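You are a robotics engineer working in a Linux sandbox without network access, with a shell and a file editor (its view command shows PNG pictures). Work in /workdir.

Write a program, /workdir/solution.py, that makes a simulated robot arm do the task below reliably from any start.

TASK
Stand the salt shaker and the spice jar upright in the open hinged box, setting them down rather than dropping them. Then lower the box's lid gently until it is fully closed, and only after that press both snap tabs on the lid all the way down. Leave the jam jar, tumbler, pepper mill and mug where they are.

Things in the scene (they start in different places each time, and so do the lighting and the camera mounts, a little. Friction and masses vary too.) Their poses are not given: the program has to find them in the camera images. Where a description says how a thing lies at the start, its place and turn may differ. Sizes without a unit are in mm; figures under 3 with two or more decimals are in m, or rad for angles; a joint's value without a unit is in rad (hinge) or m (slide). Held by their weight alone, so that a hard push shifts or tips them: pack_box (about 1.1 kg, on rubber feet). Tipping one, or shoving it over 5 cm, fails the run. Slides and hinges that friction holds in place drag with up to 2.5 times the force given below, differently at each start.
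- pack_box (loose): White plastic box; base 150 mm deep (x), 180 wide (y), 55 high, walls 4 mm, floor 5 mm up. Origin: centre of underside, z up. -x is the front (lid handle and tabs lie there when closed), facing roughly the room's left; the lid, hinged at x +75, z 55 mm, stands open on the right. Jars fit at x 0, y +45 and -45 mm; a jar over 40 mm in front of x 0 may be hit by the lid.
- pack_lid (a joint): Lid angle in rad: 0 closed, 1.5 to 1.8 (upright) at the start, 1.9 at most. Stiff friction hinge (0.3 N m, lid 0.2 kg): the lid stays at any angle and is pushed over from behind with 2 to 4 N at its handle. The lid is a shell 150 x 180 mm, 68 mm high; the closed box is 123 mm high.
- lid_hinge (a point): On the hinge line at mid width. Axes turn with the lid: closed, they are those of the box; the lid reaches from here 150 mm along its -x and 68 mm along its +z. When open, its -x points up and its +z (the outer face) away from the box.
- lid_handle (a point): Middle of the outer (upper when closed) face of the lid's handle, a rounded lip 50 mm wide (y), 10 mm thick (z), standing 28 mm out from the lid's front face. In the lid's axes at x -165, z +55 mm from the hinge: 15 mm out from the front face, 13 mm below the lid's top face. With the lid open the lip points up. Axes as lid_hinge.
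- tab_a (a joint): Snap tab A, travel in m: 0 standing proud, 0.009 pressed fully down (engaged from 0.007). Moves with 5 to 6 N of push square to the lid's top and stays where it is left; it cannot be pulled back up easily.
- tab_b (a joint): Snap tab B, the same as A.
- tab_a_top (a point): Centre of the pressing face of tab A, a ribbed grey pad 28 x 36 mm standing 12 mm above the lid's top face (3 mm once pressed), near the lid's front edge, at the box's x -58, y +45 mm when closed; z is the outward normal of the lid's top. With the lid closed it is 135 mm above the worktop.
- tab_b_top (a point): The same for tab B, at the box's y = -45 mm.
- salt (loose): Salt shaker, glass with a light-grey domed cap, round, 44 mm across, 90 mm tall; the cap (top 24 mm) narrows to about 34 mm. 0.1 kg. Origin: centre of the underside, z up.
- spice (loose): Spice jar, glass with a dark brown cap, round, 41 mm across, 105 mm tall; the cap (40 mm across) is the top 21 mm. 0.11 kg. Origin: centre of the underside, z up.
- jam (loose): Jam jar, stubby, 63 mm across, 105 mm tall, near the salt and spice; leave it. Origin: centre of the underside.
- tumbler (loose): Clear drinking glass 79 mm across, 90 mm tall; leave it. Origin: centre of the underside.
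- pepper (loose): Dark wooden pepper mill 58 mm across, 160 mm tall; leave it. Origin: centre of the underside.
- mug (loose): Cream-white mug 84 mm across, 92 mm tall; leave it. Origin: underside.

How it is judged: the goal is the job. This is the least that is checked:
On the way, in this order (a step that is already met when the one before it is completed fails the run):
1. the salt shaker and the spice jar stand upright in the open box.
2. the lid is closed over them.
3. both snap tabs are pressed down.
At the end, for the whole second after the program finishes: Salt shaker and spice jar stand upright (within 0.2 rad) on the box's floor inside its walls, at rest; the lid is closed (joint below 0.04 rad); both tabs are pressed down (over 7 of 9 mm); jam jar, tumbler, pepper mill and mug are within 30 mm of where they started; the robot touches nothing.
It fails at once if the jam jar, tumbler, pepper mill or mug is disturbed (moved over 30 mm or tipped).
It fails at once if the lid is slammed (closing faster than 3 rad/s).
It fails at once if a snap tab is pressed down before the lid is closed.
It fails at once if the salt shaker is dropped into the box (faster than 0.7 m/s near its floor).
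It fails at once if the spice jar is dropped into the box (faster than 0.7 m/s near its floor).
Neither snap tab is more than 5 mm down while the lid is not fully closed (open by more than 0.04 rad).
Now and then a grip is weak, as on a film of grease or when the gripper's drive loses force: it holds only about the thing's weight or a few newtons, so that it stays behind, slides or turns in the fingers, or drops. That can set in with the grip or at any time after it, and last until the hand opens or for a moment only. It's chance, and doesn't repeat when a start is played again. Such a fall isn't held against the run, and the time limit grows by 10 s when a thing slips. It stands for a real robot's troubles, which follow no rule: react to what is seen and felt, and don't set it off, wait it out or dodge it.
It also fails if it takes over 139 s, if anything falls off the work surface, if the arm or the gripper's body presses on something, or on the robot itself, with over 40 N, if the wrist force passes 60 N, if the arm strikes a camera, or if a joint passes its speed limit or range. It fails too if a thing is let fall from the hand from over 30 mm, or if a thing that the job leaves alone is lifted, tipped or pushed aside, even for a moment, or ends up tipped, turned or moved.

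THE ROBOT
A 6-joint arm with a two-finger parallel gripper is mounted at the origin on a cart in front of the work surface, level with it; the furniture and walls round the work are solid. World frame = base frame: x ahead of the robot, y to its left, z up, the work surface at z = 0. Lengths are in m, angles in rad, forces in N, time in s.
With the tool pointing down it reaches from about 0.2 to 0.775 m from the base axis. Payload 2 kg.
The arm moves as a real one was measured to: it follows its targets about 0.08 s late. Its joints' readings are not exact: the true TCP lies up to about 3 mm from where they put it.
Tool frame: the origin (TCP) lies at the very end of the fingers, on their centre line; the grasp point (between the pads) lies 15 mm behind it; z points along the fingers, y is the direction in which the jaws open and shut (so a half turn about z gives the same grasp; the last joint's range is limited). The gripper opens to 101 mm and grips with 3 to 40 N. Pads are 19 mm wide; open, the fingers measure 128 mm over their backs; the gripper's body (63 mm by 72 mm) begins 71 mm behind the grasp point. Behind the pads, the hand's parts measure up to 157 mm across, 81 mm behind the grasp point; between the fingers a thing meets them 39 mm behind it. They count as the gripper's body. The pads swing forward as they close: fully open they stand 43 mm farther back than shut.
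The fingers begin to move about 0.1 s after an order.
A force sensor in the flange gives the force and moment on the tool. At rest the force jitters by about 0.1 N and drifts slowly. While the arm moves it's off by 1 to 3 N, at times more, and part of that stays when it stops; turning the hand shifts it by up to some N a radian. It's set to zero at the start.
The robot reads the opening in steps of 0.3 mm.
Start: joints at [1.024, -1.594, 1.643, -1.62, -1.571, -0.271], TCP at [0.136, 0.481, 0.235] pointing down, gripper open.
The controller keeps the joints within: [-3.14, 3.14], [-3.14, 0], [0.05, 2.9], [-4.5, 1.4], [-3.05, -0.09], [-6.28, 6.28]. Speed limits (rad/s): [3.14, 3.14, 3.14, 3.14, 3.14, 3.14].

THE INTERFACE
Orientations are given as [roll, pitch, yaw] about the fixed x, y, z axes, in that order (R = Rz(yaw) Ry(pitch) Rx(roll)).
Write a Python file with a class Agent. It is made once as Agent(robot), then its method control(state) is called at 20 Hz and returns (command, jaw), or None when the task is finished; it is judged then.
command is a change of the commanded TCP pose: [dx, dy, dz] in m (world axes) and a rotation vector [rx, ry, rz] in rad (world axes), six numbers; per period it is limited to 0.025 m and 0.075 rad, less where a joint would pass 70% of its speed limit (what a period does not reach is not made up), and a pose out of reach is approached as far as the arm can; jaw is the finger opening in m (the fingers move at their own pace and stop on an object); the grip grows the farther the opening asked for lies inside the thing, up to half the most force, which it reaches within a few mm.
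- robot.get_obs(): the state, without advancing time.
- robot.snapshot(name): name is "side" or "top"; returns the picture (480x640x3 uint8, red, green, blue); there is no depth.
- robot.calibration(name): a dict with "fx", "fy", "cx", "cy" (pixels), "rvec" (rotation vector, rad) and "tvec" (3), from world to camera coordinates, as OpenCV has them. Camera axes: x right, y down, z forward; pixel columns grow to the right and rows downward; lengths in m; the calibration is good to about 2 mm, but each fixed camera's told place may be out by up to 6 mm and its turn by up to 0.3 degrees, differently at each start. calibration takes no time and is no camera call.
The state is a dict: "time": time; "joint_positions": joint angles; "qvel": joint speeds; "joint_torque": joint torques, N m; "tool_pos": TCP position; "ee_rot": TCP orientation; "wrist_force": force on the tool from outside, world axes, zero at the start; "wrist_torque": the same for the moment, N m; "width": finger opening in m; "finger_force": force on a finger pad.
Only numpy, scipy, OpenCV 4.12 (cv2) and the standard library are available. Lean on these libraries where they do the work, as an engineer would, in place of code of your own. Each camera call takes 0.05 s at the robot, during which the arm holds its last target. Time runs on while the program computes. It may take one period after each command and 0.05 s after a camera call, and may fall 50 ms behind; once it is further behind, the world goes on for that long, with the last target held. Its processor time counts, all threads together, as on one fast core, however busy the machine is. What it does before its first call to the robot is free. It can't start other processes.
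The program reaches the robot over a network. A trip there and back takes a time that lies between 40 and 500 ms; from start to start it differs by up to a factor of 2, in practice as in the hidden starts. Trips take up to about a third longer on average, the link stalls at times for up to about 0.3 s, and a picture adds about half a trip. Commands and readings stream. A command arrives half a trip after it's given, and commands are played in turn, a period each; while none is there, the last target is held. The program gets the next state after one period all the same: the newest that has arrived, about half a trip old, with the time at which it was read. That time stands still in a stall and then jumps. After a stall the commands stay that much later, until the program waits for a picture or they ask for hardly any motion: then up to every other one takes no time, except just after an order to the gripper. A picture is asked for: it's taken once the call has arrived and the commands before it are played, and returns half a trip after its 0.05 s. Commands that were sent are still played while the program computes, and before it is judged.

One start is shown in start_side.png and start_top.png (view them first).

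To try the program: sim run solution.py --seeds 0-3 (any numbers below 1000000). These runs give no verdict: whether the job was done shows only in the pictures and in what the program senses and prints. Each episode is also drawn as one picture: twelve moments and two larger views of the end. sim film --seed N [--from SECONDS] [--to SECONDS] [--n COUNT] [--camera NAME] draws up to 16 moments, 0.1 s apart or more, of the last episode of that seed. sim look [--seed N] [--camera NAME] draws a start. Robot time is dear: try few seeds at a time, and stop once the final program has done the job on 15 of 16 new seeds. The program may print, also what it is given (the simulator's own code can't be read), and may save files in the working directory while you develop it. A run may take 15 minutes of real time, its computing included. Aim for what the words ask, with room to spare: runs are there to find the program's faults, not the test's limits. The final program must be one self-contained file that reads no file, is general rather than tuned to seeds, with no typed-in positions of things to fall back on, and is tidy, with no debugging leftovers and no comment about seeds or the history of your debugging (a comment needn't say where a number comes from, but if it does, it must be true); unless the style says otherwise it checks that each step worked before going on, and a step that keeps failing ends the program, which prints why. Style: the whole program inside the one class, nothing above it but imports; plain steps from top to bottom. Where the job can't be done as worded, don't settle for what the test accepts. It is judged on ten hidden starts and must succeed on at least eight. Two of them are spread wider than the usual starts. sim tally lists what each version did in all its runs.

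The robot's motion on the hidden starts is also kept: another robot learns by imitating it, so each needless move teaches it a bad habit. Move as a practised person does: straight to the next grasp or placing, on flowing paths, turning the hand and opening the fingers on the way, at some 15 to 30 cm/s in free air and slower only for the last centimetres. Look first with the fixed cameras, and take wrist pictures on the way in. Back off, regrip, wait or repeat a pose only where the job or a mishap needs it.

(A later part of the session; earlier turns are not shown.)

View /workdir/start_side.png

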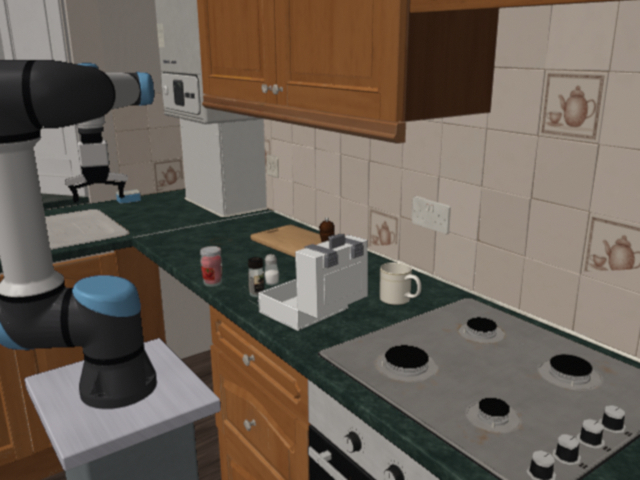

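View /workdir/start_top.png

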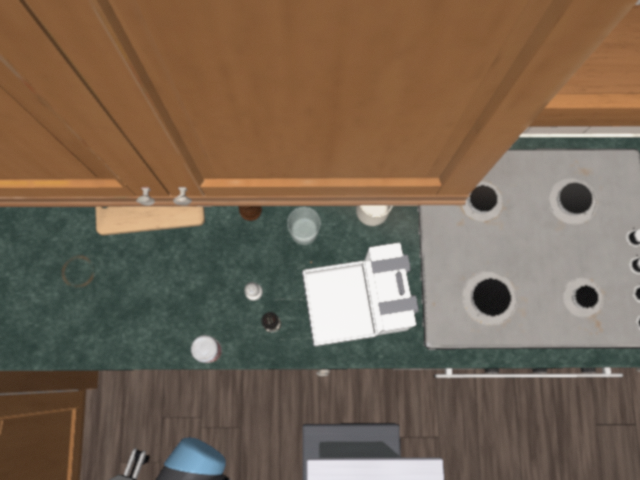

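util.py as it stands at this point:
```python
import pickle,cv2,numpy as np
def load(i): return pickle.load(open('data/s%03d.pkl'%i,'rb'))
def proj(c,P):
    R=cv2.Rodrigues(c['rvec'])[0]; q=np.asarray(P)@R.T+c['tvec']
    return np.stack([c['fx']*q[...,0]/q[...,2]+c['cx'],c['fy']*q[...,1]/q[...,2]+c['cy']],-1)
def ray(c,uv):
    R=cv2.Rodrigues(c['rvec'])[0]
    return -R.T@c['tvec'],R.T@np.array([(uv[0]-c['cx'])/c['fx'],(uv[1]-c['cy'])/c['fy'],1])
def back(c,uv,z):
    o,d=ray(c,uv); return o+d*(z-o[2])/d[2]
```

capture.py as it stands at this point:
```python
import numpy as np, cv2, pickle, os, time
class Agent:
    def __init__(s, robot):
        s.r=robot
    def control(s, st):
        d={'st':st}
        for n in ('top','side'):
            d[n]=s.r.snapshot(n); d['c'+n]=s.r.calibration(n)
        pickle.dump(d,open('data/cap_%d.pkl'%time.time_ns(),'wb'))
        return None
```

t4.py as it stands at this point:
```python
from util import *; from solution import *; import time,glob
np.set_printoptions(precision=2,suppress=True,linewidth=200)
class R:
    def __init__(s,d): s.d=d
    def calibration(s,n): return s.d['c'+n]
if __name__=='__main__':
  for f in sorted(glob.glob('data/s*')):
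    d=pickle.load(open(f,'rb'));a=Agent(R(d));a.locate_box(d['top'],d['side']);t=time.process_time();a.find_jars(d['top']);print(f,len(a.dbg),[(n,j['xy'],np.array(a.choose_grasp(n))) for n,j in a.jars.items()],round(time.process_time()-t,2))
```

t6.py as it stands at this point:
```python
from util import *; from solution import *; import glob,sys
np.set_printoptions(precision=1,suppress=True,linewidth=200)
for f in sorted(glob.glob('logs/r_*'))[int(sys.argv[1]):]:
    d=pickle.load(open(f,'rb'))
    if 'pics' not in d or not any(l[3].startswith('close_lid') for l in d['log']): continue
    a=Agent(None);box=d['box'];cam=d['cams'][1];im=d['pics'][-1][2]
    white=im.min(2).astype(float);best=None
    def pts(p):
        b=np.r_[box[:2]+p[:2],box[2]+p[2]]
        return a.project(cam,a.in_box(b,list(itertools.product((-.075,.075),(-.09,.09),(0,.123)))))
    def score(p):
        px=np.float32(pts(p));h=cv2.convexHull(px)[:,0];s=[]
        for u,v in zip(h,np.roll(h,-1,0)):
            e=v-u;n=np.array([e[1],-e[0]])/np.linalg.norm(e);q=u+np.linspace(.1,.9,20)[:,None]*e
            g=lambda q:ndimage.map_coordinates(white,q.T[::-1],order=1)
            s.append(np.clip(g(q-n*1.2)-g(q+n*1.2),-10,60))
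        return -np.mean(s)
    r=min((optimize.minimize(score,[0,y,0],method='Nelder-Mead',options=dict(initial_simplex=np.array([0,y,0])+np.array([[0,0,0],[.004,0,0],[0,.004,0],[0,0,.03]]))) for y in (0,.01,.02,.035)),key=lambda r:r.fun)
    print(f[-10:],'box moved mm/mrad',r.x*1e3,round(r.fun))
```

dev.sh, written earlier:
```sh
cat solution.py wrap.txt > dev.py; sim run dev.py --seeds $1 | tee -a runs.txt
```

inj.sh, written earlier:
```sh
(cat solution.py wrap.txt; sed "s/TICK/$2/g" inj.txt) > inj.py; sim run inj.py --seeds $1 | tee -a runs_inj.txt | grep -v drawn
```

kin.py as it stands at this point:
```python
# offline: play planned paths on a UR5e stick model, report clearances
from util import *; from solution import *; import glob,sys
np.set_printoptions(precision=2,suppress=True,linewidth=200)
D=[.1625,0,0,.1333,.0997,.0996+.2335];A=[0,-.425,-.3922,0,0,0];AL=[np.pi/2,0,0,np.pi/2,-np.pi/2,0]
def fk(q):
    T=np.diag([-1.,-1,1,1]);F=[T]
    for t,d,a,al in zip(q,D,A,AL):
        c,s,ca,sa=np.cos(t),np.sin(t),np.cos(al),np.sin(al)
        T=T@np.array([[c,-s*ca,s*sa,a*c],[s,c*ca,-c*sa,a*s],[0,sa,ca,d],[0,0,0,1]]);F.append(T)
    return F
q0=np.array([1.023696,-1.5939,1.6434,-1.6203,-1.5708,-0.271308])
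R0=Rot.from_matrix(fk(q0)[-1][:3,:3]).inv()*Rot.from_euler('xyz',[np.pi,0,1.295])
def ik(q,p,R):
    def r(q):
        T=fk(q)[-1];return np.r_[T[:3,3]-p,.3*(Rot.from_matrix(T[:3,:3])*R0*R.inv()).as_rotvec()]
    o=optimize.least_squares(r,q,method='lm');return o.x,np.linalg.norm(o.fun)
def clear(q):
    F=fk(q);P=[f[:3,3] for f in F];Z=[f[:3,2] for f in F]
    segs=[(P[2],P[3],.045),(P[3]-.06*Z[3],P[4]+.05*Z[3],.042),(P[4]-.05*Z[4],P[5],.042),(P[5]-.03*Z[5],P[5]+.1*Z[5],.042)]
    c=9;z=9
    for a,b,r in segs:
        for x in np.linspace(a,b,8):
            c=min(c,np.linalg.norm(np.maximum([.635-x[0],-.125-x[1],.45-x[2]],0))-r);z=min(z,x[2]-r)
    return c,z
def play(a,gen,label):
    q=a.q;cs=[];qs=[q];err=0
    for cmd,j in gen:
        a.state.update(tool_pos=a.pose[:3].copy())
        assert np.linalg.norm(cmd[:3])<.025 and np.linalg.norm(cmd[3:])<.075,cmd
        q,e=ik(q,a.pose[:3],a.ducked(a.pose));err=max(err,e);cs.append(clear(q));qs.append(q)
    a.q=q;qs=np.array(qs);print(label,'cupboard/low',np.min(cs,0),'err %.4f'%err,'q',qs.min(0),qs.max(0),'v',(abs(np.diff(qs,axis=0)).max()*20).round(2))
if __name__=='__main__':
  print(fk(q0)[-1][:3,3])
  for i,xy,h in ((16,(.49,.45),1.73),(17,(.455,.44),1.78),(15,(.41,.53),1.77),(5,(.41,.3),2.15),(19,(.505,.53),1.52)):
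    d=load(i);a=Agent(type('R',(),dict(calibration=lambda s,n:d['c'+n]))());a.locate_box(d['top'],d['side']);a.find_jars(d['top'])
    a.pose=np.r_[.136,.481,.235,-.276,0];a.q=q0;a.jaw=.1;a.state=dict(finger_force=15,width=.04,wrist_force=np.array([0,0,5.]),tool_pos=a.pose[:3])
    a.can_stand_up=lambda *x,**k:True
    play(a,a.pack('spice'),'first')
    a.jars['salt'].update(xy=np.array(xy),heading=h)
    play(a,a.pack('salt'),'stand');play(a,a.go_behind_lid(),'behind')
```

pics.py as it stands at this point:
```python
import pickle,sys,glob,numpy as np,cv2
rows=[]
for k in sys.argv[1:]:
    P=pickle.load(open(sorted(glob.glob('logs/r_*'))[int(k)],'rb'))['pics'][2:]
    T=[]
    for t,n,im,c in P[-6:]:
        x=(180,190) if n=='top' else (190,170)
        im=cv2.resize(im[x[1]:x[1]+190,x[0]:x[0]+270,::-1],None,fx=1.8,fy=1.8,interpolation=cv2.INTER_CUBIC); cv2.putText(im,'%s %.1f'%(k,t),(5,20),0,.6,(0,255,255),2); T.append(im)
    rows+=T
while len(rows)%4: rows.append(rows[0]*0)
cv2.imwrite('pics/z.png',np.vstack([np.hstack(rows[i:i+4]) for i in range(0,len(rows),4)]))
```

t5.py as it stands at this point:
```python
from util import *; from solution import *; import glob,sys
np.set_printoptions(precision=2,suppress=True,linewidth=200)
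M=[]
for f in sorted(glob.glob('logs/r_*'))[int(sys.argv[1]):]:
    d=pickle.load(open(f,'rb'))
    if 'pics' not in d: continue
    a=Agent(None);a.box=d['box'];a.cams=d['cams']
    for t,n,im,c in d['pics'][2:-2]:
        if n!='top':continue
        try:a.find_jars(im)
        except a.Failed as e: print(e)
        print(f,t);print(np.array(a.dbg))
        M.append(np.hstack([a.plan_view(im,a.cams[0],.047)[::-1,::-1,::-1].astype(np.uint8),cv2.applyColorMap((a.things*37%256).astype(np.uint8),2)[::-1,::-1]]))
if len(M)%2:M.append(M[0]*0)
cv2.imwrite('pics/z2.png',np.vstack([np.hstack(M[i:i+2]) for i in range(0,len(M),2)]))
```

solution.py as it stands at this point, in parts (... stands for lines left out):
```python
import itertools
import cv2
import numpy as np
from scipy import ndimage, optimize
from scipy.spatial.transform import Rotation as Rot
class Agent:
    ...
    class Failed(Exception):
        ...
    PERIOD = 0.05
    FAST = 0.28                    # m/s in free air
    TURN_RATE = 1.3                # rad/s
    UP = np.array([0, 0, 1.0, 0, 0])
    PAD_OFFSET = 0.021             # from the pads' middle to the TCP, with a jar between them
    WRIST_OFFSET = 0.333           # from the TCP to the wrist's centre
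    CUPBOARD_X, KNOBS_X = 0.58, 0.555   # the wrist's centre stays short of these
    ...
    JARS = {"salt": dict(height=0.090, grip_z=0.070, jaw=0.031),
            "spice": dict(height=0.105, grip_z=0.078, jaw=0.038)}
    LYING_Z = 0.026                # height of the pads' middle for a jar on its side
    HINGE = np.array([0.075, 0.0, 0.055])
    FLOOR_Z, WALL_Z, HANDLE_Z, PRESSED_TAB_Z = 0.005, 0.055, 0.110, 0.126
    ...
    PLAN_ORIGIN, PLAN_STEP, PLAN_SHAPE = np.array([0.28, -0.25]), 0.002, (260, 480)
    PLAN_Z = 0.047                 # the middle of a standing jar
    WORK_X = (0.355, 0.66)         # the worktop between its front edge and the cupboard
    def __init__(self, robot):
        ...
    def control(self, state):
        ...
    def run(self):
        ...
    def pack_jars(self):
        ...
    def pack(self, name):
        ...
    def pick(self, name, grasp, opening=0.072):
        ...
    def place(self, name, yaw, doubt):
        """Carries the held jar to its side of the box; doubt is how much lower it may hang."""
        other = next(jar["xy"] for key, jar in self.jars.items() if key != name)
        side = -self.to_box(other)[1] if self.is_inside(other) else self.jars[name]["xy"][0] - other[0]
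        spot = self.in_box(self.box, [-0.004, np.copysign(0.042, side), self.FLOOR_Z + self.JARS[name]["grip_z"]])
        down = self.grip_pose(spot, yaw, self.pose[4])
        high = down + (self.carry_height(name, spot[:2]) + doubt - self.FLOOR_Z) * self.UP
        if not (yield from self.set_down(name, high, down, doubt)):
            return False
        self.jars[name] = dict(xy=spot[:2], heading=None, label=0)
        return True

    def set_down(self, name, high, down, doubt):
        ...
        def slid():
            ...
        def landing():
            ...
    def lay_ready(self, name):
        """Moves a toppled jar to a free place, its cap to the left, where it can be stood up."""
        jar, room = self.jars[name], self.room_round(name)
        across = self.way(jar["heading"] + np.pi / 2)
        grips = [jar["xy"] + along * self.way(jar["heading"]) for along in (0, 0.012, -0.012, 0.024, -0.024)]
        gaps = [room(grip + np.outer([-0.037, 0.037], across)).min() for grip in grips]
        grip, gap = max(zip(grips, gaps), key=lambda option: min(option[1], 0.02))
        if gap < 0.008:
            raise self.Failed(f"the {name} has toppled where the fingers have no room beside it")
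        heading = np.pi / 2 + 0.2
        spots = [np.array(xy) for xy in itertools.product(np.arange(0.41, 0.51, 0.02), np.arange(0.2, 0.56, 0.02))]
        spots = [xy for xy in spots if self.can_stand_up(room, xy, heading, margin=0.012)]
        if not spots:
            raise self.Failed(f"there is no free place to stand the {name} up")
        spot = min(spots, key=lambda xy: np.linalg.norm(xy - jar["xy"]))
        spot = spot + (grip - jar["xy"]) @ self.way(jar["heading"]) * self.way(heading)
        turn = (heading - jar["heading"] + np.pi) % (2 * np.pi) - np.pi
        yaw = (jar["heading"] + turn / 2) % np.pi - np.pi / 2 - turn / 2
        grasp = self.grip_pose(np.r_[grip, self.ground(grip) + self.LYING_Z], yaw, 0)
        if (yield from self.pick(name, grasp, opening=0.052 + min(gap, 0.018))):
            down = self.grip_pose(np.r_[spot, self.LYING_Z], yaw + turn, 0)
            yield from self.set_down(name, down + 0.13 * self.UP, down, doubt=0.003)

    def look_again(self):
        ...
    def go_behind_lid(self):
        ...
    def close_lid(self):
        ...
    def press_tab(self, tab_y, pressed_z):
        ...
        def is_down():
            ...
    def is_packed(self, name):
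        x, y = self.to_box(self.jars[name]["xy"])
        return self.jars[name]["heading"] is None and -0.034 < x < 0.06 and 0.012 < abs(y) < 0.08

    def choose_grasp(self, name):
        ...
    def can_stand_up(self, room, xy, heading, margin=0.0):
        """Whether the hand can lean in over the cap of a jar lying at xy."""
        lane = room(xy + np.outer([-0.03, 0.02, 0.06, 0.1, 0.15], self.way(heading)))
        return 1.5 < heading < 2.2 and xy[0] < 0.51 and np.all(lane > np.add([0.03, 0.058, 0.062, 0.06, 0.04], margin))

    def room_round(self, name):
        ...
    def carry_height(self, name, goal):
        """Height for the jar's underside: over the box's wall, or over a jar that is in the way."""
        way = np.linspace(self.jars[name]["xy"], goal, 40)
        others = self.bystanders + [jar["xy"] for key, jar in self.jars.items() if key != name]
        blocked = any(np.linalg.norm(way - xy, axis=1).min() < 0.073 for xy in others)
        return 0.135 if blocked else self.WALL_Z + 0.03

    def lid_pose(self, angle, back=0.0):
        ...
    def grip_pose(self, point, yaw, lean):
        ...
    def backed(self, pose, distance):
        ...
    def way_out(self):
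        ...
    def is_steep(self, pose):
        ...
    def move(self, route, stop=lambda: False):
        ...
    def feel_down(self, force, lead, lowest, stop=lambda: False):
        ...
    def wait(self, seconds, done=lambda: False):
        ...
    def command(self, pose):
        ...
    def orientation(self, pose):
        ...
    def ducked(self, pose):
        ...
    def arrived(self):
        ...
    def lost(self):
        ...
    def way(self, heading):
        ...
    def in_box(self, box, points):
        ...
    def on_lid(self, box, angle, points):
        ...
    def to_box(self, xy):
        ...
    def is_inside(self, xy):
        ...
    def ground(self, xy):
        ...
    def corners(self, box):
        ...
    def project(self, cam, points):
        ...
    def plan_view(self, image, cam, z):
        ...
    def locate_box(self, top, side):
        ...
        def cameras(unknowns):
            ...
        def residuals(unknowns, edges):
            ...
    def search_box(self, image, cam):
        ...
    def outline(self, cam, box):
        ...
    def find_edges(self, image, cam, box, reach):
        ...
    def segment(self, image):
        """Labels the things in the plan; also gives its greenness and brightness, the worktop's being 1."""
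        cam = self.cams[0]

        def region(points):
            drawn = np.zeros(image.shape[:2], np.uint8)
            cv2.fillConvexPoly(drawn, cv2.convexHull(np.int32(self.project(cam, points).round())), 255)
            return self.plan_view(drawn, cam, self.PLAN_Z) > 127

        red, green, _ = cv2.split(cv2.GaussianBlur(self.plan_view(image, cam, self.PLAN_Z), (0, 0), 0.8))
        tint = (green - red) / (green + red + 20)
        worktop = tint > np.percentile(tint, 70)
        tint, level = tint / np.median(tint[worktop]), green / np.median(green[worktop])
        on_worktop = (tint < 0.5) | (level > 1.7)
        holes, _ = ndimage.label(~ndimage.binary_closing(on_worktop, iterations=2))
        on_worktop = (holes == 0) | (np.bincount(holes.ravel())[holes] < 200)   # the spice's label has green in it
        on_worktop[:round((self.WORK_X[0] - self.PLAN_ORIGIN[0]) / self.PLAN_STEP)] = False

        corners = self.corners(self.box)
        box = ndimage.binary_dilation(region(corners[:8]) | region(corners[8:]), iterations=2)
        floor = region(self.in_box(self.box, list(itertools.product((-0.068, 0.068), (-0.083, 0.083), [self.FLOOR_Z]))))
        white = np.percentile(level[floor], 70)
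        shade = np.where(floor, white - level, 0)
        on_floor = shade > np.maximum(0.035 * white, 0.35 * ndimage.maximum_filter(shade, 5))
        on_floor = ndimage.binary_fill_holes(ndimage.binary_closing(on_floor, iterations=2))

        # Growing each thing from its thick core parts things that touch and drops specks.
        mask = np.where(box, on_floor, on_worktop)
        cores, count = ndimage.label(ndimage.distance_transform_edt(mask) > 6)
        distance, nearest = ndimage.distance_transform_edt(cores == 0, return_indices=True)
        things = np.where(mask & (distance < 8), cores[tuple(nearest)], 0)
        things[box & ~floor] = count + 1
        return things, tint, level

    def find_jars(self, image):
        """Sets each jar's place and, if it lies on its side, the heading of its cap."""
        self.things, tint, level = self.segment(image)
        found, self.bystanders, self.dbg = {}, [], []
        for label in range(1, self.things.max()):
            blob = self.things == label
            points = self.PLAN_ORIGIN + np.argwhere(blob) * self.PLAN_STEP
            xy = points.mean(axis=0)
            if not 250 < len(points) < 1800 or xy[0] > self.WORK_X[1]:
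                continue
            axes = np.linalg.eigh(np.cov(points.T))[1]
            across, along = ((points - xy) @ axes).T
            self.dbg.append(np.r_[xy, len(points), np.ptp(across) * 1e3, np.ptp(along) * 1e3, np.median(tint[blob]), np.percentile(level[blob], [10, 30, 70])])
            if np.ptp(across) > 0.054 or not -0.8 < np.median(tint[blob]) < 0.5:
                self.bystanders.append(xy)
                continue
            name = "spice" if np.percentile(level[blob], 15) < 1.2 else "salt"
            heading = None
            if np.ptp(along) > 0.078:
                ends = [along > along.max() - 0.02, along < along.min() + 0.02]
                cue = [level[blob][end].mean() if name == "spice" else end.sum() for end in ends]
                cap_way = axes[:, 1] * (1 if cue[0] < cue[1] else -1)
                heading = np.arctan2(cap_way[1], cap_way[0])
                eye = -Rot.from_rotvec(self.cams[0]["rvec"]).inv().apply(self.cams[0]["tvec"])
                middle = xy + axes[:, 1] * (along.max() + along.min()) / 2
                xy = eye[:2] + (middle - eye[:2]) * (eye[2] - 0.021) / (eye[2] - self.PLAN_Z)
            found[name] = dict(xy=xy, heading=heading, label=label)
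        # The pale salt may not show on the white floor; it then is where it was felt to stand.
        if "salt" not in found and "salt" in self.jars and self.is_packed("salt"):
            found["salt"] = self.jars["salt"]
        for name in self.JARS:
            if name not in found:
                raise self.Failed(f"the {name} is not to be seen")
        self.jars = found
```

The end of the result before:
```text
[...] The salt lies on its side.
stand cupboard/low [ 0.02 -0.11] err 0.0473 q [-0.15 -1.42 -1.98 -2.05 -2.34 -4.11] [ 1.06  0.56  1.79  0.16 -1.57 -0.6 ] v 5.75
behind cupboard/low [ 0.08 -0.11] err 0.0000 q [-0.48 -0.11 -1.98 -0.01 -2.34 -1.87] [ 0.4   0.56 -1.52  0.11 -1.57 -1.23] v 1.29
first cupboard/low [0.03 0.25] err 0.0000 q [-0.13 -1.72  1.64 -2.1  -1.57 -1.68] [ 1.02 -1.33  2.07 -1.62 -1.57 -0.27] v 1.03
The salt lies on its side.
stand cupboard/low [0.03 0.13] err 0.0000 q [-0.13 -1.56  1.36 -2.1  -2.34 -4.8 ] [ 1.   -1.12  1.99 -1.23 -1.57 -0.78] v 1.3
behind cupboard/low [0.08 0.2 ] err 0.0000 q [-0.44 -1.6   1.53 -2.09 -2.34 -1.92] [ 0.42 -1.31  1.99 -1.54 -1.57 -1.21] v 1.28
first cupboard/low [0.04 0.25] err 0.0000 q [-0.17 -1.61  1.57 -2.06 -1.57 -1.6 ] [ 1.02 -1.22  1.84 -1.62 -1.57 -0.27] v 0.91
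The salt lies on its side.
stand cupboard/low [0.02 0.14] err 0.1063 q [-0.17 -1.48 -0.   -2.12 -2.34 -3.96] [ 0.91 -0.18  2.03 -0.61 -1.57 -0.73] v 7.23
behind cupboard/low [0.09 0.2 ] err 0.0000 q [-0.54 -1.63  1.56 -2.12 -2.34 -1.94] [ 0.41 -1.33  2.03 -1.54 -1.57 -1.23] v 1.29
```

```bash
cd /workdir; python3 - <<'E'
s=open('solution.py').read()
def rep(a,b):
    global s
    assert a in s,a
    s=s.replace(a,b)
rep('''        return 1.5 < heading < 2.2 and xy[0] < 0.51 and np.all(lane > np.add([0.03, 0.058, 0.062, 0.06, 0.04], margin))
''','''        reach = np.linalg.norm(xy + 0.33 * self.way(heading))
        return (1.6 < heading < 2.8 and xy[0] < 0.55 - margin and 0.42 + margin < reach < 0.73 - 2 * margin
                and np.all(lane > np.add([0.03, 0.058, 0.062, 0.06, 0.04], margin)))
''')
rep("heading = np.pi / 2 + 0.2","heading = 2.45")
rep("np.arange(0.41, 0.51, 0.02)","np.arange(0.41, 0.55, 0.02)")
rep("its cap to the left,","its cap to the robot's near left,")
open('solution.py','w').write(s)
s=open('kin.py').read().replace("((16,(.49,.45),1.73),(17,(.455,.44),1.78),(15,(.41,.53),1.77),(5,(.41,.3),2.15),(19,(.505,.53),1.52))","((16,(.53,.42),2.45),(17,(.41,.5),2.45),(15,(.43,.25),2.45),(5,(.54,.3),2.75),(19,(.45,.23),1.65))")
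open('kin.py','w').write(s)
E
python3 kin.py | grep -v lies; python3 - <<'E'
from util import *; from solution import *; import glob
d=pickle.load(open('logs/r_1799230391127483205.pkl','rb'));a=Agent(None);a.box=d['box'];a.cams=d['cams'];im=d['pics'][2][2]
th,t,l=a.segment(im)
p=a.plan_view(im,a.cams[0],.047)[50:180,110:230]
g=l[50:180,110:230];w=np.median(g[40:90,40:80]);print(w)
cv2.imwrite('pics/z.png',cv2.resize(np.hstack([p[...,1],np.clip((g/w-.85)/.2*255,0,255),(th[50:180,110:230]*60)%256]).astype(np.uint8),None,fx=4,fy=4,interpolation=0))
E
```

View /workdir/pics/z.png

```text
[0.14 0.48 0.23]
first cupboard/low [0.04 0.25] err 0.0000 q [-0.25 -1.59  1.44 -2.07 -1.59 -2.22] [ 1.02 -1.13  1.88 -1.62 -1.57 -0.27] v 1.31
stand cupboard/low [0.04 0.13] err 0.0000 q [-0.25 -1.52  0.6  -2.33 -2.36 -5.02] [ 0.99 -0.71  2.16 -0.93 -1.57 -0.78] v 1.37
behind cupboard/low [0.1 0.2] err 0.0000 q [-0.63 -1.69  1.53 -2.3  -2.36 -2.14] [ 0.3  -1.4   2.16 -1.54 -1.57 -1.37] v 1.32
first cupboard/low [0.13 0.25] err 0.0000 q [-0.25 -1.67  1.64 -2.09 -1.57 -1.77] [ 1.02 -1.44  2.11 -1.62 -1.57 -0.27] v 0.98
stand cupboard/low [0.09 0.13] err 0.0000 q [-0.25 -1.7   0.47 -2.22 -2.35 -4.81] [ 1.2  -0.65  2.11 -0.77 -1.57 -0.6 ] v 1.6
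behind cupboard/low [0.07 0.2 ] err 0.0000 q [-0.6  -1.61  1.55 -2.22 -2.35 -2.12] [ 0.3  -1.24  1.93 -1.54 -1.57 -1.37] v 1.31
first cupboard/low [0.02 0.25] err 0.0000 q [-0.15 -1.69  1.64 -2.09 -1.57 -1.74] [ 1.02 -1.31  1.94 -1.62 -1.57 -0.27] v 0.96
stand cupboard/low [0.02 0.13] err 0.0000 q [-0.15 -1.65  1.5  -2.7  -2.36 -5.22] [ 0.97 -1.23  2.23 -1.33 -1.57 -0.87] v 1.34
behind cupboard/low [0.08 0.2 ] err 0.0000 q [-0.48 -1.58  1.52 -2.11 -2.34 -1.87] [ 0.4  -1.29  1.98 -1.54 -1.57 -1.23] v 1.29
first cupboard/low [0.03 0.25] err 0.0000 q [-0.13 -1.72  1.64 -2.1  -1.57 -1.68] [ 1.02 -1.33  2.07 -1.62 -1.57 -0.27] v 1.03
stand cupboard/low [0.03 0.13] err 0.0000 q [-0.13 -1.52  1.14 -3.09 -2.34 -5.52] [ 0.83 -1.01  2.14 -1.26 -1.57 -0.92] v 1.46
behind cupboard/low [0.08 0.2 ] err 0.0000 q [-0.44 -1.6   1.53 -2.09 -2.34 -1.92] [ 0.42 -1.31  1.99 -1.54 -1.57 -1.21] v 1.28
first cupboard/low [0.04 0.25] err 0.0000 q [-0.17 -1.61  1.57 -2.06 -1.57 -1.6 ] [ 1.02 -1.22  1.84 -1.62 -1.57 -0.27] v 0.91
stand cupboard/low [0.04 0.13] err 0.0000 q [-0.17 -1.54  1.23 -2.12 -2.34 -4.46] [ 0.75 -0.97  2.03 -1.29 -1.57 -0.93] v 1.3
behind cupboard/low [0.09 0.2 ] err 0.0000 q [-0.54 -1.63  1.56 -2.12 -2.34 -1.94] [ 0.41 -1.33  2.03 -1.54 -1.57 -1.23] v 1.29
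2.8332863
```

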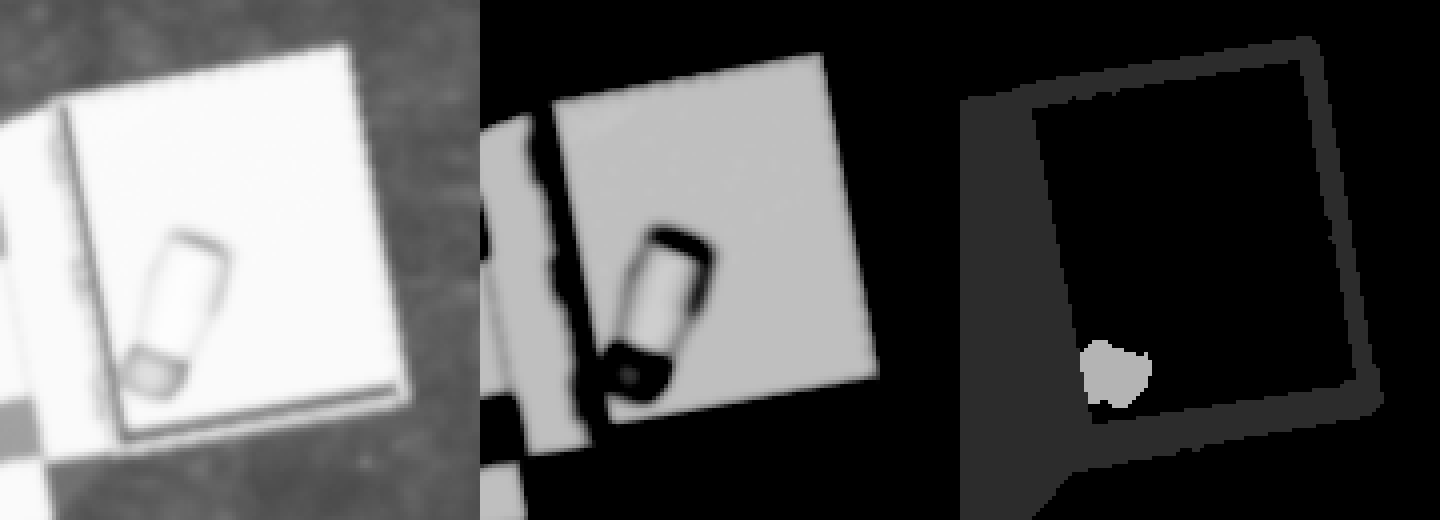

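```bash
cd /workdir; python3 - <<'E'
s=open('solution.py').read()
def rep(a,b):
    global s
    assert a in s,a
    s=s.replace(a,b)
rep('''        white = np.percentile(level[floor], 70)
''','''        white = ndimage.grey_closing(level, 31)
''')
rep("np.maximum(0.035 * white,","np.maximum(0.02 * white,")
rep("250 < len(points)","280 < len(points)")
open('solution.py','w').write(s)
E
cat > t7.py <<'E'
from util import *; from solution import *; import glob,sys
np.set_printoptions(precision=2,suppress=True,linewidth=200)
M=[]
for f in sorted(glob.glob('logs/r_*'))[int(sys.argv[1]):]:
    d=pickle.load(open(f,'rb'))
    if 'pics' not in d: continue
    a=Agent(None);a.box=d['box'];a.cams=d['cams']
    tops=[p for p in d['pics'][2:(-2 if d['log'] else None)] if p[1]=='top']
    for t,n,im,c in tops[-1:]:
        a.jars={}
        try:a.find_jars(im)
        except a.Failed as e: print(e)
        print(f[-10:],t,*[r[2:] for r in a.dbg if a.is_inside(r[:2])])
        c=((a.box[:2]-a.PLAN_ORIGIN)/.002).astype(int);s=np.s_[c[0]-60:c[0]+60,c[1]-60:c[1]+60]
        M.append(np.hstack([a.plan_view(im,a.cams[0],.047)[s][...,::-1].astype(np.uint8),cv2.applyColorMap((a.things[s]*37%256).astype(np.uint8),2)]))
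while len(M)%6:M.append(M[0]*0)
cv2.imwrite('pics/z2.png',np.vstack([np.hstack(M[i:i+6]) for i in range(0,len(M),6)]))
E
python3 t7.py 1
```

View /workdir/pics/z2.png

```text
137086.pkl 17.05 [346.    40.03  41.94  -0.01   2.17   2.35   2.46] [513.    41.81  57.59  -0.02   0.98   1.02   1.51]
028438.pkl 17.025 [398.    39.82  45.36  -0.19   0.52   0.6    1.18] [401.    40.29  48.41  -0.06   2.28   2.44   2.57]
908497.pkl 16.1833 [386.    39.38  47.46  -0.     2.25   2.44   2.56] [505.    41.61  60.36  -0.1    0.52   0.62   1.41]
602102.pkl 16.9333 [456.    41.18  53.23  -0.19   0.53   0.63   1.39] [404.    37.98  50.11  -0.08   1.89   2.24   2.49]
436415.pkl 16.2583 [332.    39.4   41.02  -0.06   2.22   2.32   2.46] [460.    40.49  52.86  -0.1    0.52   0.61   1.2 ]
578217.pkl 17.5417 [376.    37.49  47.17  -0.14   2.03   2.22   2.39] [486.    42.09  56.83  -0.31   0.91   0.97   1.47]
815563.pkl 15.5333 [389.    38.86  47.32  -0.03   2.19   2.41   2.53] [500.    40.92  57.99  -0.14   0.52   0.62   1.42]
448088.pkl 15.4583 [378.    38.76  47.18  -0.03   2.16   2.34   2.47] [482.    41.52  57.27  -0.04   0.94   0.98   1.39]
186776.pkl 16.4833 [378.    38.09  47.51  -0.13   2.01   2.25   2.46] [483.    39.42  55.51  -0.25   0.54   0.65   1.43]
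650823.pkl 14.7083 [358.    40.05  44.39  -0.07   2.17   2.36   2.5 ] [475.    40.49  55.68  -0.16   0.51   0.62   1.36]
898077.pkl 17.1167 [330.    39.35  41.1   -0.06   2.22   2.32   2.47] [462.    40.49  52.47  -0.1    0.52   0.61   1.22]
562367.pkl 15.7417 [351.    40.23  44.1   -0.02   2.21   2.37   2.46] [505.    41.23  57.61  -0.04   1.01   1.05   1.4 ]
733557.pkl 47.5167
669387.pkl 20.3667
483205.pkl 7.85 [838.    43.76  92.45  -0.04   2.27   2.5    2.78]
054593.pkl 22.8583
```

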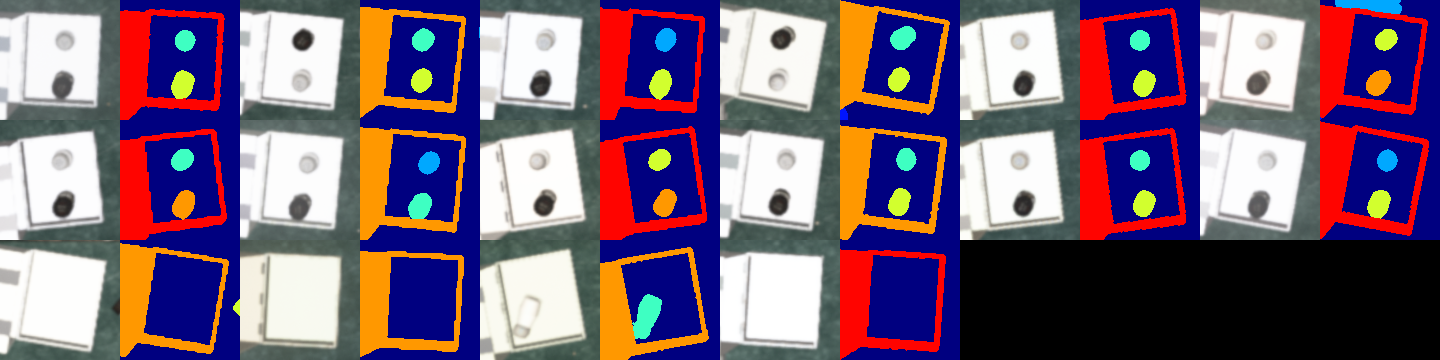

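```bash
cd /workdir; python3 - <<'E'
s=open('solution.py').read()
a='''            name = "spice" if np.percentile(level[blob], 15) < 1.2 else "salt"
'''
assert a in s
s=s.replace(a,'''            darkest = np.percentile(level[ndimage.binary_erosion(blob, iterations=3)], 15)
            self.dbg[-1][-1] = darkest
            name = "spice" if darkest < 1.35 else "salt"
''')
open('solution.py','w').write(s)
E
sim run capture.py --seeds 100-131 | tail -1; i=24; for f in data/cap_*; do mv $f data/s$(printf %03d $i).pkl; i=$((i+1)); done
cat > t8.py <<'E'
from t4 import *
A=[];M=[]
for f in sorted(glob.glob('data/s*')):
    d=pickle.load(open(f,'rb'));a=Agent(R(d))
    try: a.locate_box(d['top'],d['side']);a.find_jars(d['top'])
    except a.Failed as e: print(f,e);continue
    sh=[a.find_edges(d[n],c,a.box,2.5)[3] for n,c in zip(('top','side'),a.cams)]
    r={n:[x for x in a.dbg if np.allclose(x[:2],j['xy'])][0] for n,j in a.jars.items()}
    if len(a.dbg)!=3: print(f,np.array(a.dbg))
    A.append(np.r_[a.box,sh,r['salt'],r['spice']])
    M.append(cv2.resize(cv2.applyColorMap((a.things*37%256).astype(np.uint8),2),None,fx=.5,fy=.5,interpolation=0))
A=np.array(A);print(len(A))
for s in (np.s_[:6],np.s_[6:15],np.s_[15:]):print(A.min(0)[s],A.max(0)[s],sep='\n')
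cv2.imwrite('pics/z.png',np.vstack([np.hstack(M[i:i+7]) for i in range(0,len(M)-6,7)]))
E
python3 t8.py; sh inj.sh 2,16,17 16
```

View /workdir/pics/z.png

```text
32 run
data/s010.pkl [[   0.37    0.01 1278.     40.64  160.78    0.38    1.09    1.15    1.15]
 [   0.44    0.22  929.     66.83   68.76    0.06    1.47    2.06    2.49]
 [   0.45    0.45  495.     44.87   54.78   -0.09    1.35    1.72    1.93]
 [   0.53    0.29  478.     43.76   53.4    -0.06    0.58    0.62    0.59]]
data/s039.pkl [[  0.46   0.25 976.    67.8   73.1   -0.01   1.35   1.98   2.58]
 [  0.47   0.45 544.    40.23  61.89  -0.21   0.46   0.51   0.46]
 [  0.53   0.14 625.    56.78  67.7    0.43   1.25   1.27   1.33]
 [  0.53   0.3  456.    45.34  49.99  -0.07   1.31   1.67   1.89]]
data/s043.pkl [[   0.47   -0.23 1203.     41.26  144.03   -0.11    1.02    1.94    1.71]
 [   0.44    0.38  498.     43.9    56.33   -0.21    0.49    0.55    0.48]
 [   0.45    0.26  455.     44.19   49.68   -0.06    1.4     1.81    2.1 ]
 [   0.57    0.33 1098.     66.94   80.9    -0.01    1.04    1.71    2.62]]
data/s046.pkl [[  0.37   0.03 588.    32.21  83.14   0.41   1.29   1.33   1.31]
 [  0.43  -0.23 514.    30.96  74.87  -0.05   1.3    2.01   1.86]
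 [  0.44   0.29 972.    66.49  73.56   0.03   1.32   1.97   2.45]
 [  0.47   0.46 540.    43.7   61.    -0.14   0.48   0.54   0.48]
 [  0.56   0.3  504.    44.93  56.03  -0.03   1.36   1.74   1.99]]
56
[ 0.46 -0.02 -1.77  1.51  0.85  0.79]
[ 0.53  0.1  -1.37  1.82  0.94  1.  ]
[  0.4    0.2  404.    43.87  44.19  -0.17   1.29   1.56   1.64]
[  0.61   0.45 525.    47.56  56.74   0.03   1.48   1.91   2.3 ]
[  0.39   0.19 386.    39.33  46.61  -0.34   0.46   0.51   0.46]
[  0.6    0.47 569.    46.99  62.8    0.07   0.73   0.77   0.73]
seed 2: ran (63.25 s, 0.28 s of it while the program computed)
  peaks (forces smoothed over 0.04 s; joint_speed as a share of its limit): {'wrist_N': 31.77, 'joint_speed': 0.43}
  printed:
    LOG logs/r_1799230678645864844.pkl
    0.0 {'salt': ([0.44, 0.448], None), 'spice': ([0.596, 0.348], None)}
      feel 2.5 False 6.1-6.1 z142.4 [-0.2  0.7 -0.1] w38.1 f0.0
    The spice has slipped from the fingers.
    8.1 {'salt': ([0.441, 0.448], None), 'spice': ([0.523, 0.186], np.float64(-2.2891292212470145))}
    8.9 {'salt': ([0.441, 0.448], None), 'spice': ([0.523, 0.186], np.float64(-2.2926507841455477))}
    The spice lies on its side.
      feel 2.5 True 15.5-16.8 z4.6 [-6.8 -1.5 12.3] w40.0 f20.3
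    20.0 {'spice': ([0.404, 0.214], np.float64(2.5116157221375808)), 'salt': ([0.441, 0.448], None)}
    20.9 {'spice': ([0.404, 0.214], np.float64(2.5104913973560596)), 'salt': ([0.441, 0.448], None)}
    The spice lies on its side.
      feel 2.5 True 34.5-35.9 z77.7 [-0.8  1.   6.1] w40.9 f17.7
      feel 2.5 True 42.9-50.2 z61.2 [-0.4  0.6  3.6] w32.4 f20.6
    52.2 {'spice': ([0.452, 0.041], None), 'salt': ([0.528, 0.027], None)}
      feel 8 True 55.5-56.3 z111.1 [-2.3 -1.5  9.1] w0.0 f4.3
      feel 28 False 57.8-58.0 z127.8 [-4.1  0.2 10.1] w0.0 f4.9
      feel 28 False 59.6-59.9 z127.2 [-2.1  0.1  7.7] w0.0 f3.6
seed 16: ran (62.35 s, 0.23 s of it while the program computed)
  peaks (forces smoothed over 0.04 s; joint_speed as a share of its limit): {'wrist_N': 21.05, 'joint_speed': 0.43}
  printed:
    LOG logs/r_1799230678729479614.pkl
    0.0 {'salt': ([0.474, 0.284], None), 'spice': ([0.561, 0.342], None)}
      feel 2.5 False 6.8-6.8 z134.1 [ 1.   0.5 -0.3] w31.2 f0.0
    The salt has slipped from the fingers.
    8.8 {'salt': ([0.562, 0.126], np.float64(-0.5629675447763668)), 'spice': ([0.561, 0.342], None)}
    10.0 {'salt': ([0.562, 0.126], np.float64(-0.5583471071517959)), 'spice': ([0.561, 0.342], None)}
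    The salt lies on its side.
      feel 2.5 True 19.0-20.9 z5.1 [-0.7  0.4 11.2] w39.8 f19.6
    23.2 {'salt': ([0.527, 0.197], np.float64(2.4788997197549425)), 'spice': ([0.561, 0.342], None)}
    24.2 {'salt': ([0.526, 0.197], np.float64(2.4773954404218808)), 'spice': ([0.561, 0.342], None)}
    The salt lies on its side.
      feel 2.5 True 38.3-39.4 z71.2 [1.  0.4 2.6] w33.2 f18.5
      feel 2.5 True 46.4-47.5 z60.9 [-0.4  0.4  3.3] w40.6 f8.9
    49.7 {'salt': ([0.45, -0.007], None), 'spice': ([0.54, -0.014], None)}
      feel 8 True 53.3-54.4 z111.0 [-4.2 -0.3 12. ] w0.0 f5.8
      feel 28 False 55.9-56.4 z127.3 [-4.1  0.8 11.3] w0.0 f5.7
      feel 28 False 57.9-58.3 z127.8 [-2.6  0.8 11.7] w0.0 f5.7
seed 17: ran (58.76 s, 0.25 s of it while the program computed)
  peaks (forces smoothed over 0.04 s; joint_speed as a share of its limit): {'wrist_N': 33.52, 'joint_speed': 0.43}
  printed:
    LOG logs/r_1799230678670473802.pkl
    0.0 {'spice': ([0.459, 0.233], None), 'salt': ([0.504, 0.35], None)}
      feel 2.5 False 6.6-6.6 z141.6 [-0.2 -0.2  0.2] w40.6 f0.0
    The spice has slipped from the fingers.
    8.6 {'spice': ([0.446, 0.2], np.float64(1.6277333211142333)), 'salt': ([0.504, 0.35], None)}
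    9.6 {'spice': ([0.446, 0.2], np.float64(1.6332205386471599)), 'salt': ([0.503, 0.35], None)}
    The spice lies on its side.
      feel 2.5 True 15.8-17.5 z5.3 [-3.1 -1.2  4.1] w40.0 f19.6
    19.6 {'spice': ([0.449, 0.201], np.float64(2.460870661296597)), 'salt': ([0.504, 0.35], None)}
    20.6 {'spice': ([0.449, 0.201], np.float64(2.463713309244654)), 'salt': ([0.504, 0.35], None)}
    The spice lies on its side.
      feel 2.5 True 34.4-36.8 z74.8 [-2.2  0.4  4.7] w40.0 f20.7
      feel 2.5 True 43.5-44.1 z53.2 [-1.7  0.4  6. ] w34.6 f9.7
    46.4 {'spice': ([0.449, 0.021], None), 'salt': ([0.53, 0.02], None)}
      feel 8 True 50.1-51.1 z111.2 [-2.5 -0.7  8.3] w0.0 f3.7
      feel 28 False 52.5-53.0 z127.5 [-3.7 -0.3 11.1] w0.0 f5.2
      feel 28 False 54.6-54.9 z127.6 [-1.8  0.4  7.8] w0.0 f3.8
3 run
```

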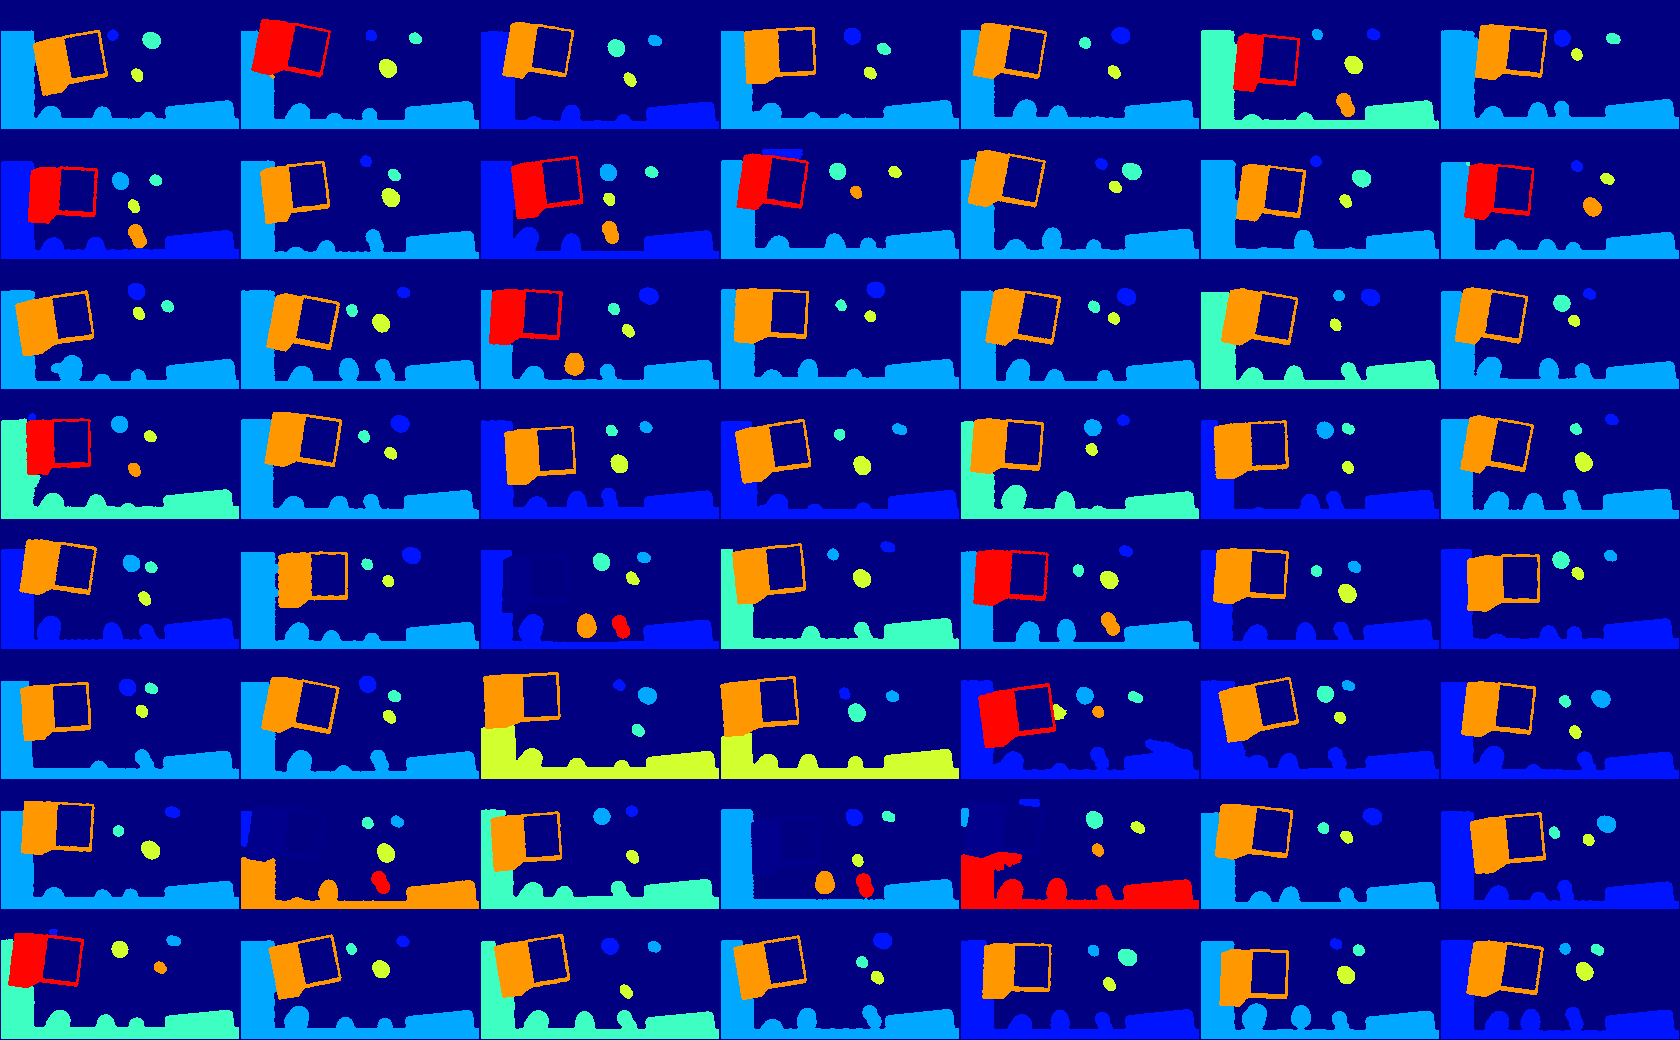

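```bash
cd /workdir; python3 - <<'E'
s=open('solution.py').read()
def rep(a,b):
    global s
    assert a in s,a
    s=s.replace(a,b)
rep('''        on_worktop = (tint < 0.5) | (level > 1.7)
''','''        nearby = ndimage.grey_closing(cv2.blur(tint, (9, 9)), 45).clip(0.4, 1)   # glare pales the worktop
        on_worktop = (tint < 0.5 * nearby) | (level > 1.7)
''')
rep('''or xy[0] > self.WORK_X[1]:''','''or xy[0] > self.WORK_X[1] or self.to_box(xy)[0] > self.HINGE[0]:''')
rep('''            if np.ptp(across) > 0.054 or not -0.8 < np.median(tint[blob]) < 0.5:
''','''            if not (0.033 < np.ptp(across) < 0.056 and np.ptp(along) < 0.125 and -0.8 < np.median(tint[blob]) < 0.28):
''')
rep('''        x, y = self.to_box(self.jars[name]["xy"])
        return self.jars[name]["heading"] is None and -0.034 < x < 0.06 and 0.012 < abs(y) < 0.08
''','''        """Whether the jar stands in the box, clear of the lid's swing and of the other jar's place."""
        jar = self.jars[name]
        x, y = self.to_box(jar["xy"])
        leaves_room = abs(y) > 0.03 or self.is_inside(self.other_jar(name))
        return jar["heading"] is None and self.is_inside(jar["xy"]) and x > -0.036 and leaves_room

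    def other_jar(self, name):
        return next(jar["xy"] for key, jar in self.jars.items() if key != name)
''')
rep('''        other = next(jar["xy"] for key, jar in self.jars.items() if key != name)
        side''','''        other = self.other_jar(name)
        side''')
rep('''self.bystanders + [jar["xy"] for key, jar in self.jars.items() if key != name]''','''self.bystanders + [self.other_jar(name)]''')
open('solution.py','w').write(s)
E
python3 t8.py; python3 t7.py 1 | tail -9; cp solution.py solution_dbg.py; python3 - <<'E'
import re
s=open('/workdir/solution.py').read()
s=s.replace("found, self.bystanders, self.dbg = {}, [], []","found, self.bystanders = {}, []")
s=''.join(l for l in s.splitlines(True) if 'self.dbg' not in l)
open('/workdir/solution.py','w').write(s)
E
sh dev.sh 200-207 | grep -v 'drawn\|printed\|feel 28'; python3 t6.py -8; python3 pics.py -8 -7 -6 -5 -4 -3 -2 -1
```

```text
56
[ 0.46 -0.02 -1.77  1.51  0.85  0.79]
[ 0.53  0.1  -1.37  1.82  0.94  1.  ]
[  0.4    0.2  404.    43.91  44.19  -0.17   1.29   1.56   1.64]
[  0.61   0.45 525.    47.56  56.74   0.03   1.48   1.91   2.3 ]
[  0.39   0.19 386.    39.33  46.61  -0.34   0.46   0.51   0.46]
[  0.6    0.47 568.    46.99  62.8    0.07   0.73   0.77   0.73]
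898077.pkl 17.1167 [330.    39.35  41.1   -0.06   2.22   2.32   2.21] [462.    40.49  52.47  -0.1    0.52   0.61   0.52]
562367.pkl 15.7417 [351.    40.23  44.1   -0.02   2.21   2.37   2.2 ] [505.    41.23  57.61  -0.04   1.01   1.05   1.01]
733557.pkl 47.5167
669387.pkl 20.3667
483205.pkl 7.85 [838.    43.76  92.45  -0.04   2.27   2.5    2.37]
054593.pkl 22.8583
864844.pkl 52.25 [410.    40.5   48.94  -0.2    0.54   0.62   0.53] [386.    37.12  49.4   -0.06   2.03   2.26   2.07]
473802.pkl 46.4333 [445.    41.23  49.96   0.02   0.97   1.03   0.97] [405.    38.67  48.34  -0.03   2.1    2.32   2.09]
479614.pkl 49.6667 [357.    37.73  47.13  -0.01   2.08   2.3    2.05] [476.    40.04  56.08  -0.13   0.51   0.62   0.5 ]
seed 200: ran (27.47 s, 0.24 s of it while the program computed)
  peaks (forces smoothed over 0.04 s; joint_speed as a share of its limit): {'wrist_N': 19.96, 'joint_speed': 0.34}
    LOG logs/r_1799230815640696400.pkl
    0.0 {'spice': ([0.392, 0.259], None), 'salt': ([0.459, 0.402], None)}
      feel 2.5 True 6.4-6.7 z61.3 [-3.3 -0.1  6.6] w40.6 f4.1
      feel 2.5 True 13.3-13.8 z53.2 [-1.9 -0.2  4.7] w34.4 f10.0
    15.9 {'spice': ([0.446, 0.067], None), 'salt': ([0.528, 0.058], None)}
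      feel 8 True 19.2-20.2 z111.1 [-4.  -1.6 10.6] w0.0 f5.3
seed 201: ran (26.37 s, 0.25 s of it while the program computed)
  peaks (forces smoothed over 0.04 s; joint_speed as a share of its limit): {'wrist_N': 17.85, 'joint_speed': 0.24}
    LOG logs/r_1799230815718841596.pkl
    0.0 {'salt': ([0.429, 0.283], None), 'spice': ([0.507, 0.333], None)}
      feel 2.5 True 6.5-7.1 z53.3 [-0.7 -0.6  3.8] w34.4 f11.4
      feel 2.5 True 12.7-13.1 z61.1 [-0.2  0.2  2.7] w40.3 f8.8
    15.2 {'salt': ([0.471, 0.062], None), 'spice': ([0.56, 0.061], None)}
      feel 8 True 18.4-19.1 z111.2 [-3.  -0.5  8.2] w0.0 f3.9
seed 202: ran (32.69 s, 0.26 s of it while the program computed)
  peaks (forces smoothed over 0.04 s; joint_speed as a share of its limit): {'wrist_N': 20.38, 'joint_speed': 0.32}
    LOG logs/r_1799230815642909862.pkl
    0.0 {'spice': ([0.428, 0.22], None), 'salt': ([0.438, 0.359], None)}
      feel 2.5 True 6.5-6.8 z61.2 [-1.7  0.6  2.8] w40.6 f8.8
      feel 2.5 True 12.2-19.3 z61.9 [-1.3 -0.8  3.6] w32.4 f19.0
    21.4 {'spice': ([0.439, 0.029], None), 'salt': ([0.523, 0.034], None)}
      feel 8 True 24.8-25.7 z110.9 [-4.2  0.2  9.9] w0.0 f4.9
seed 203: ran (28.58 s, 0.24 s of it while the program computed)
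  peaks (forces smoothed over 0.04 s; joint_speed as a share of its limit): {'wrist_N': 19.07, 'joint_speed': 0.31}
    LOG logs/r_1799230815694497619.pkl
    0.0 {'spice': ([0.452, 0.281], None), 'salt': ([0.514, 0.367], None)}
      feel 2.5 True 6.8-7.7 z61.0 [-2.5  0.1  5.3] w40.6 f8.7
      feel 2.5 True 13.7-14.3 z53.1 [-1.9  0.3  3.3] w34.9 f11.0
    16.6 {'spice': ([0.46, 0.072], None), 'salt': ([0.54, 0.066], None)}
      feel 8 True 20.1-21.0 z111.1 [-3.7 -1.3 10.9] w0.0 f5.5
seed 204: ran (27.92 s, 0.24 s of it while the program computed)
  peaks (forces smoothed over 0.04 s; joint_speed as a share of its limit): {'wrist_N': 19.37, 'joint_speed': 0.25}
    LOG logs/r_1799230844858782059.pkl
    0.0 {'salt': ([0.429, 0.292], None), 'spice': ([0.5, 0.329], None)}
      feel 2.5 True 6.8-7.2 z53.4 [-0.9 -0.4  2.7] w34.1 f10.6
      feel 2.5 True 13.2-13.7 z61.1 [-1.5  0.4  3.6] w40.6 f8.8
    16.0 {'salt': ([0.466, 0.019], None), 'spice': ([0.551, 0.005], None)}
      feel 8 True 19.4-20.6 z111.1 [-4.2 -1.3 14.1] w0.0 f6.8
seed 205: ran (29.47 s, 0.24 s of it while the program computed)
  peaks (forces smoothed over 0.04 s; joint_speed as a share of its limit): {'wrist_N': 18.01, 'joint_speed': 0.31}
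    LOG logs/r_1799230847259592426.pkl
    0.0 {'salt': ([0.443, 0.197], None), 'spice': ([0.545, 0.393], None)}
      feel 2.5 True 7.0-7.5 z53.5 [-0.8 -1.2  6.1] w34.6 f10.2
      feel 2.5 True 13.8-15.0 z60.7 [-1.4  0.1  4.6] w40.6 f9.1
    17.0 {'salt': ([0.468, 0.064], None), 'spice': ([0.549, 0.05], None)}
      feel 8 True 20.6-21.7 z111.3 [-1.9 -2.3  8.7] w0.0 f4.0
seed 206: ran (28.45 s, 0.23 s of it while the program computed)
  peaks (forces smoothed over 0.04 s; joint_speed as a share of its limit): {'wrist_N': 18.16, 'joint_speed': 0.3}
    LOG logs/r_1799230848084091016.pkl
    0.0 {'spice': ([0.457, 0.405], None), 'salt': ([0.482, 0.211], None)}
      feel 2.5 True 6.8-7.3 z53.5 [-2.4  0.6  9.2] w34.4 f10.3
      feel 2.5 True 13.6-14.6 z60.5 [-1.6  0.3  5.9] w40.6 f4.3
    16.8 {'spice': ([0.461, 0.047], None), 'salt': ([0.542, 0.044], None)}
      feel 8 True 20.3-21.2 z111.2 [-2.6 -1.5  9.8] w0.0 f4.4
seed 207: ran (27.37 s, 0.25 s of it while the program computed)
  peaks (forces smoothed over 0.04 s; joint_speed as a share of its limit): {'wrist_N': 18.36, 'joint_speed': 0.26}
    LOG logs/r_1799230874346538280.pkl
    0.0 {'salt': ([0.403, 0.243], None), 'spice': ([0.488, 0.299], None)}
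      feel 2.5 True 6.8-7.1 z53.6 [-3.4  0.5 10.3] w34.1 f10.3
      feel 2.5 True 12.7-13.2 z61.4 [-2.2  0.4  6.5] w40.6 f8.5
    15.5 {'salt': ([0.474, 0.051], None), 'spice': ([0.561, 0.049], None)}
      feel 8 True 19.0-20.0 z111.2 [-3.1 -1.9  9.9] w0.0 f4.9
8 run
696400.pkl box moved mm/mrad [ 2.4  2.4 -4.3] -56
909862.pkl box moved mm/mrad [0.3 1.7 5.5] -56
497619.pkl box moved mm/mrad [ 0.1  0.4 12.1] -56
841596.pkl box moved mm/mrad [-0.7 -0.6 -2.3] -52
782059.pkl box moved mm/mrad [ 0.3  1.2 -6.2] -59
592426.pkl box moved mm/mrad [  2.9   0.9 -10.6] -52
091016.pkl box moved mm/mrad [ -0.5   0.5 -14.6] -52
538280.pkl box moved mm/mrad [ 1.1 -0.4 -7.1] -56
```

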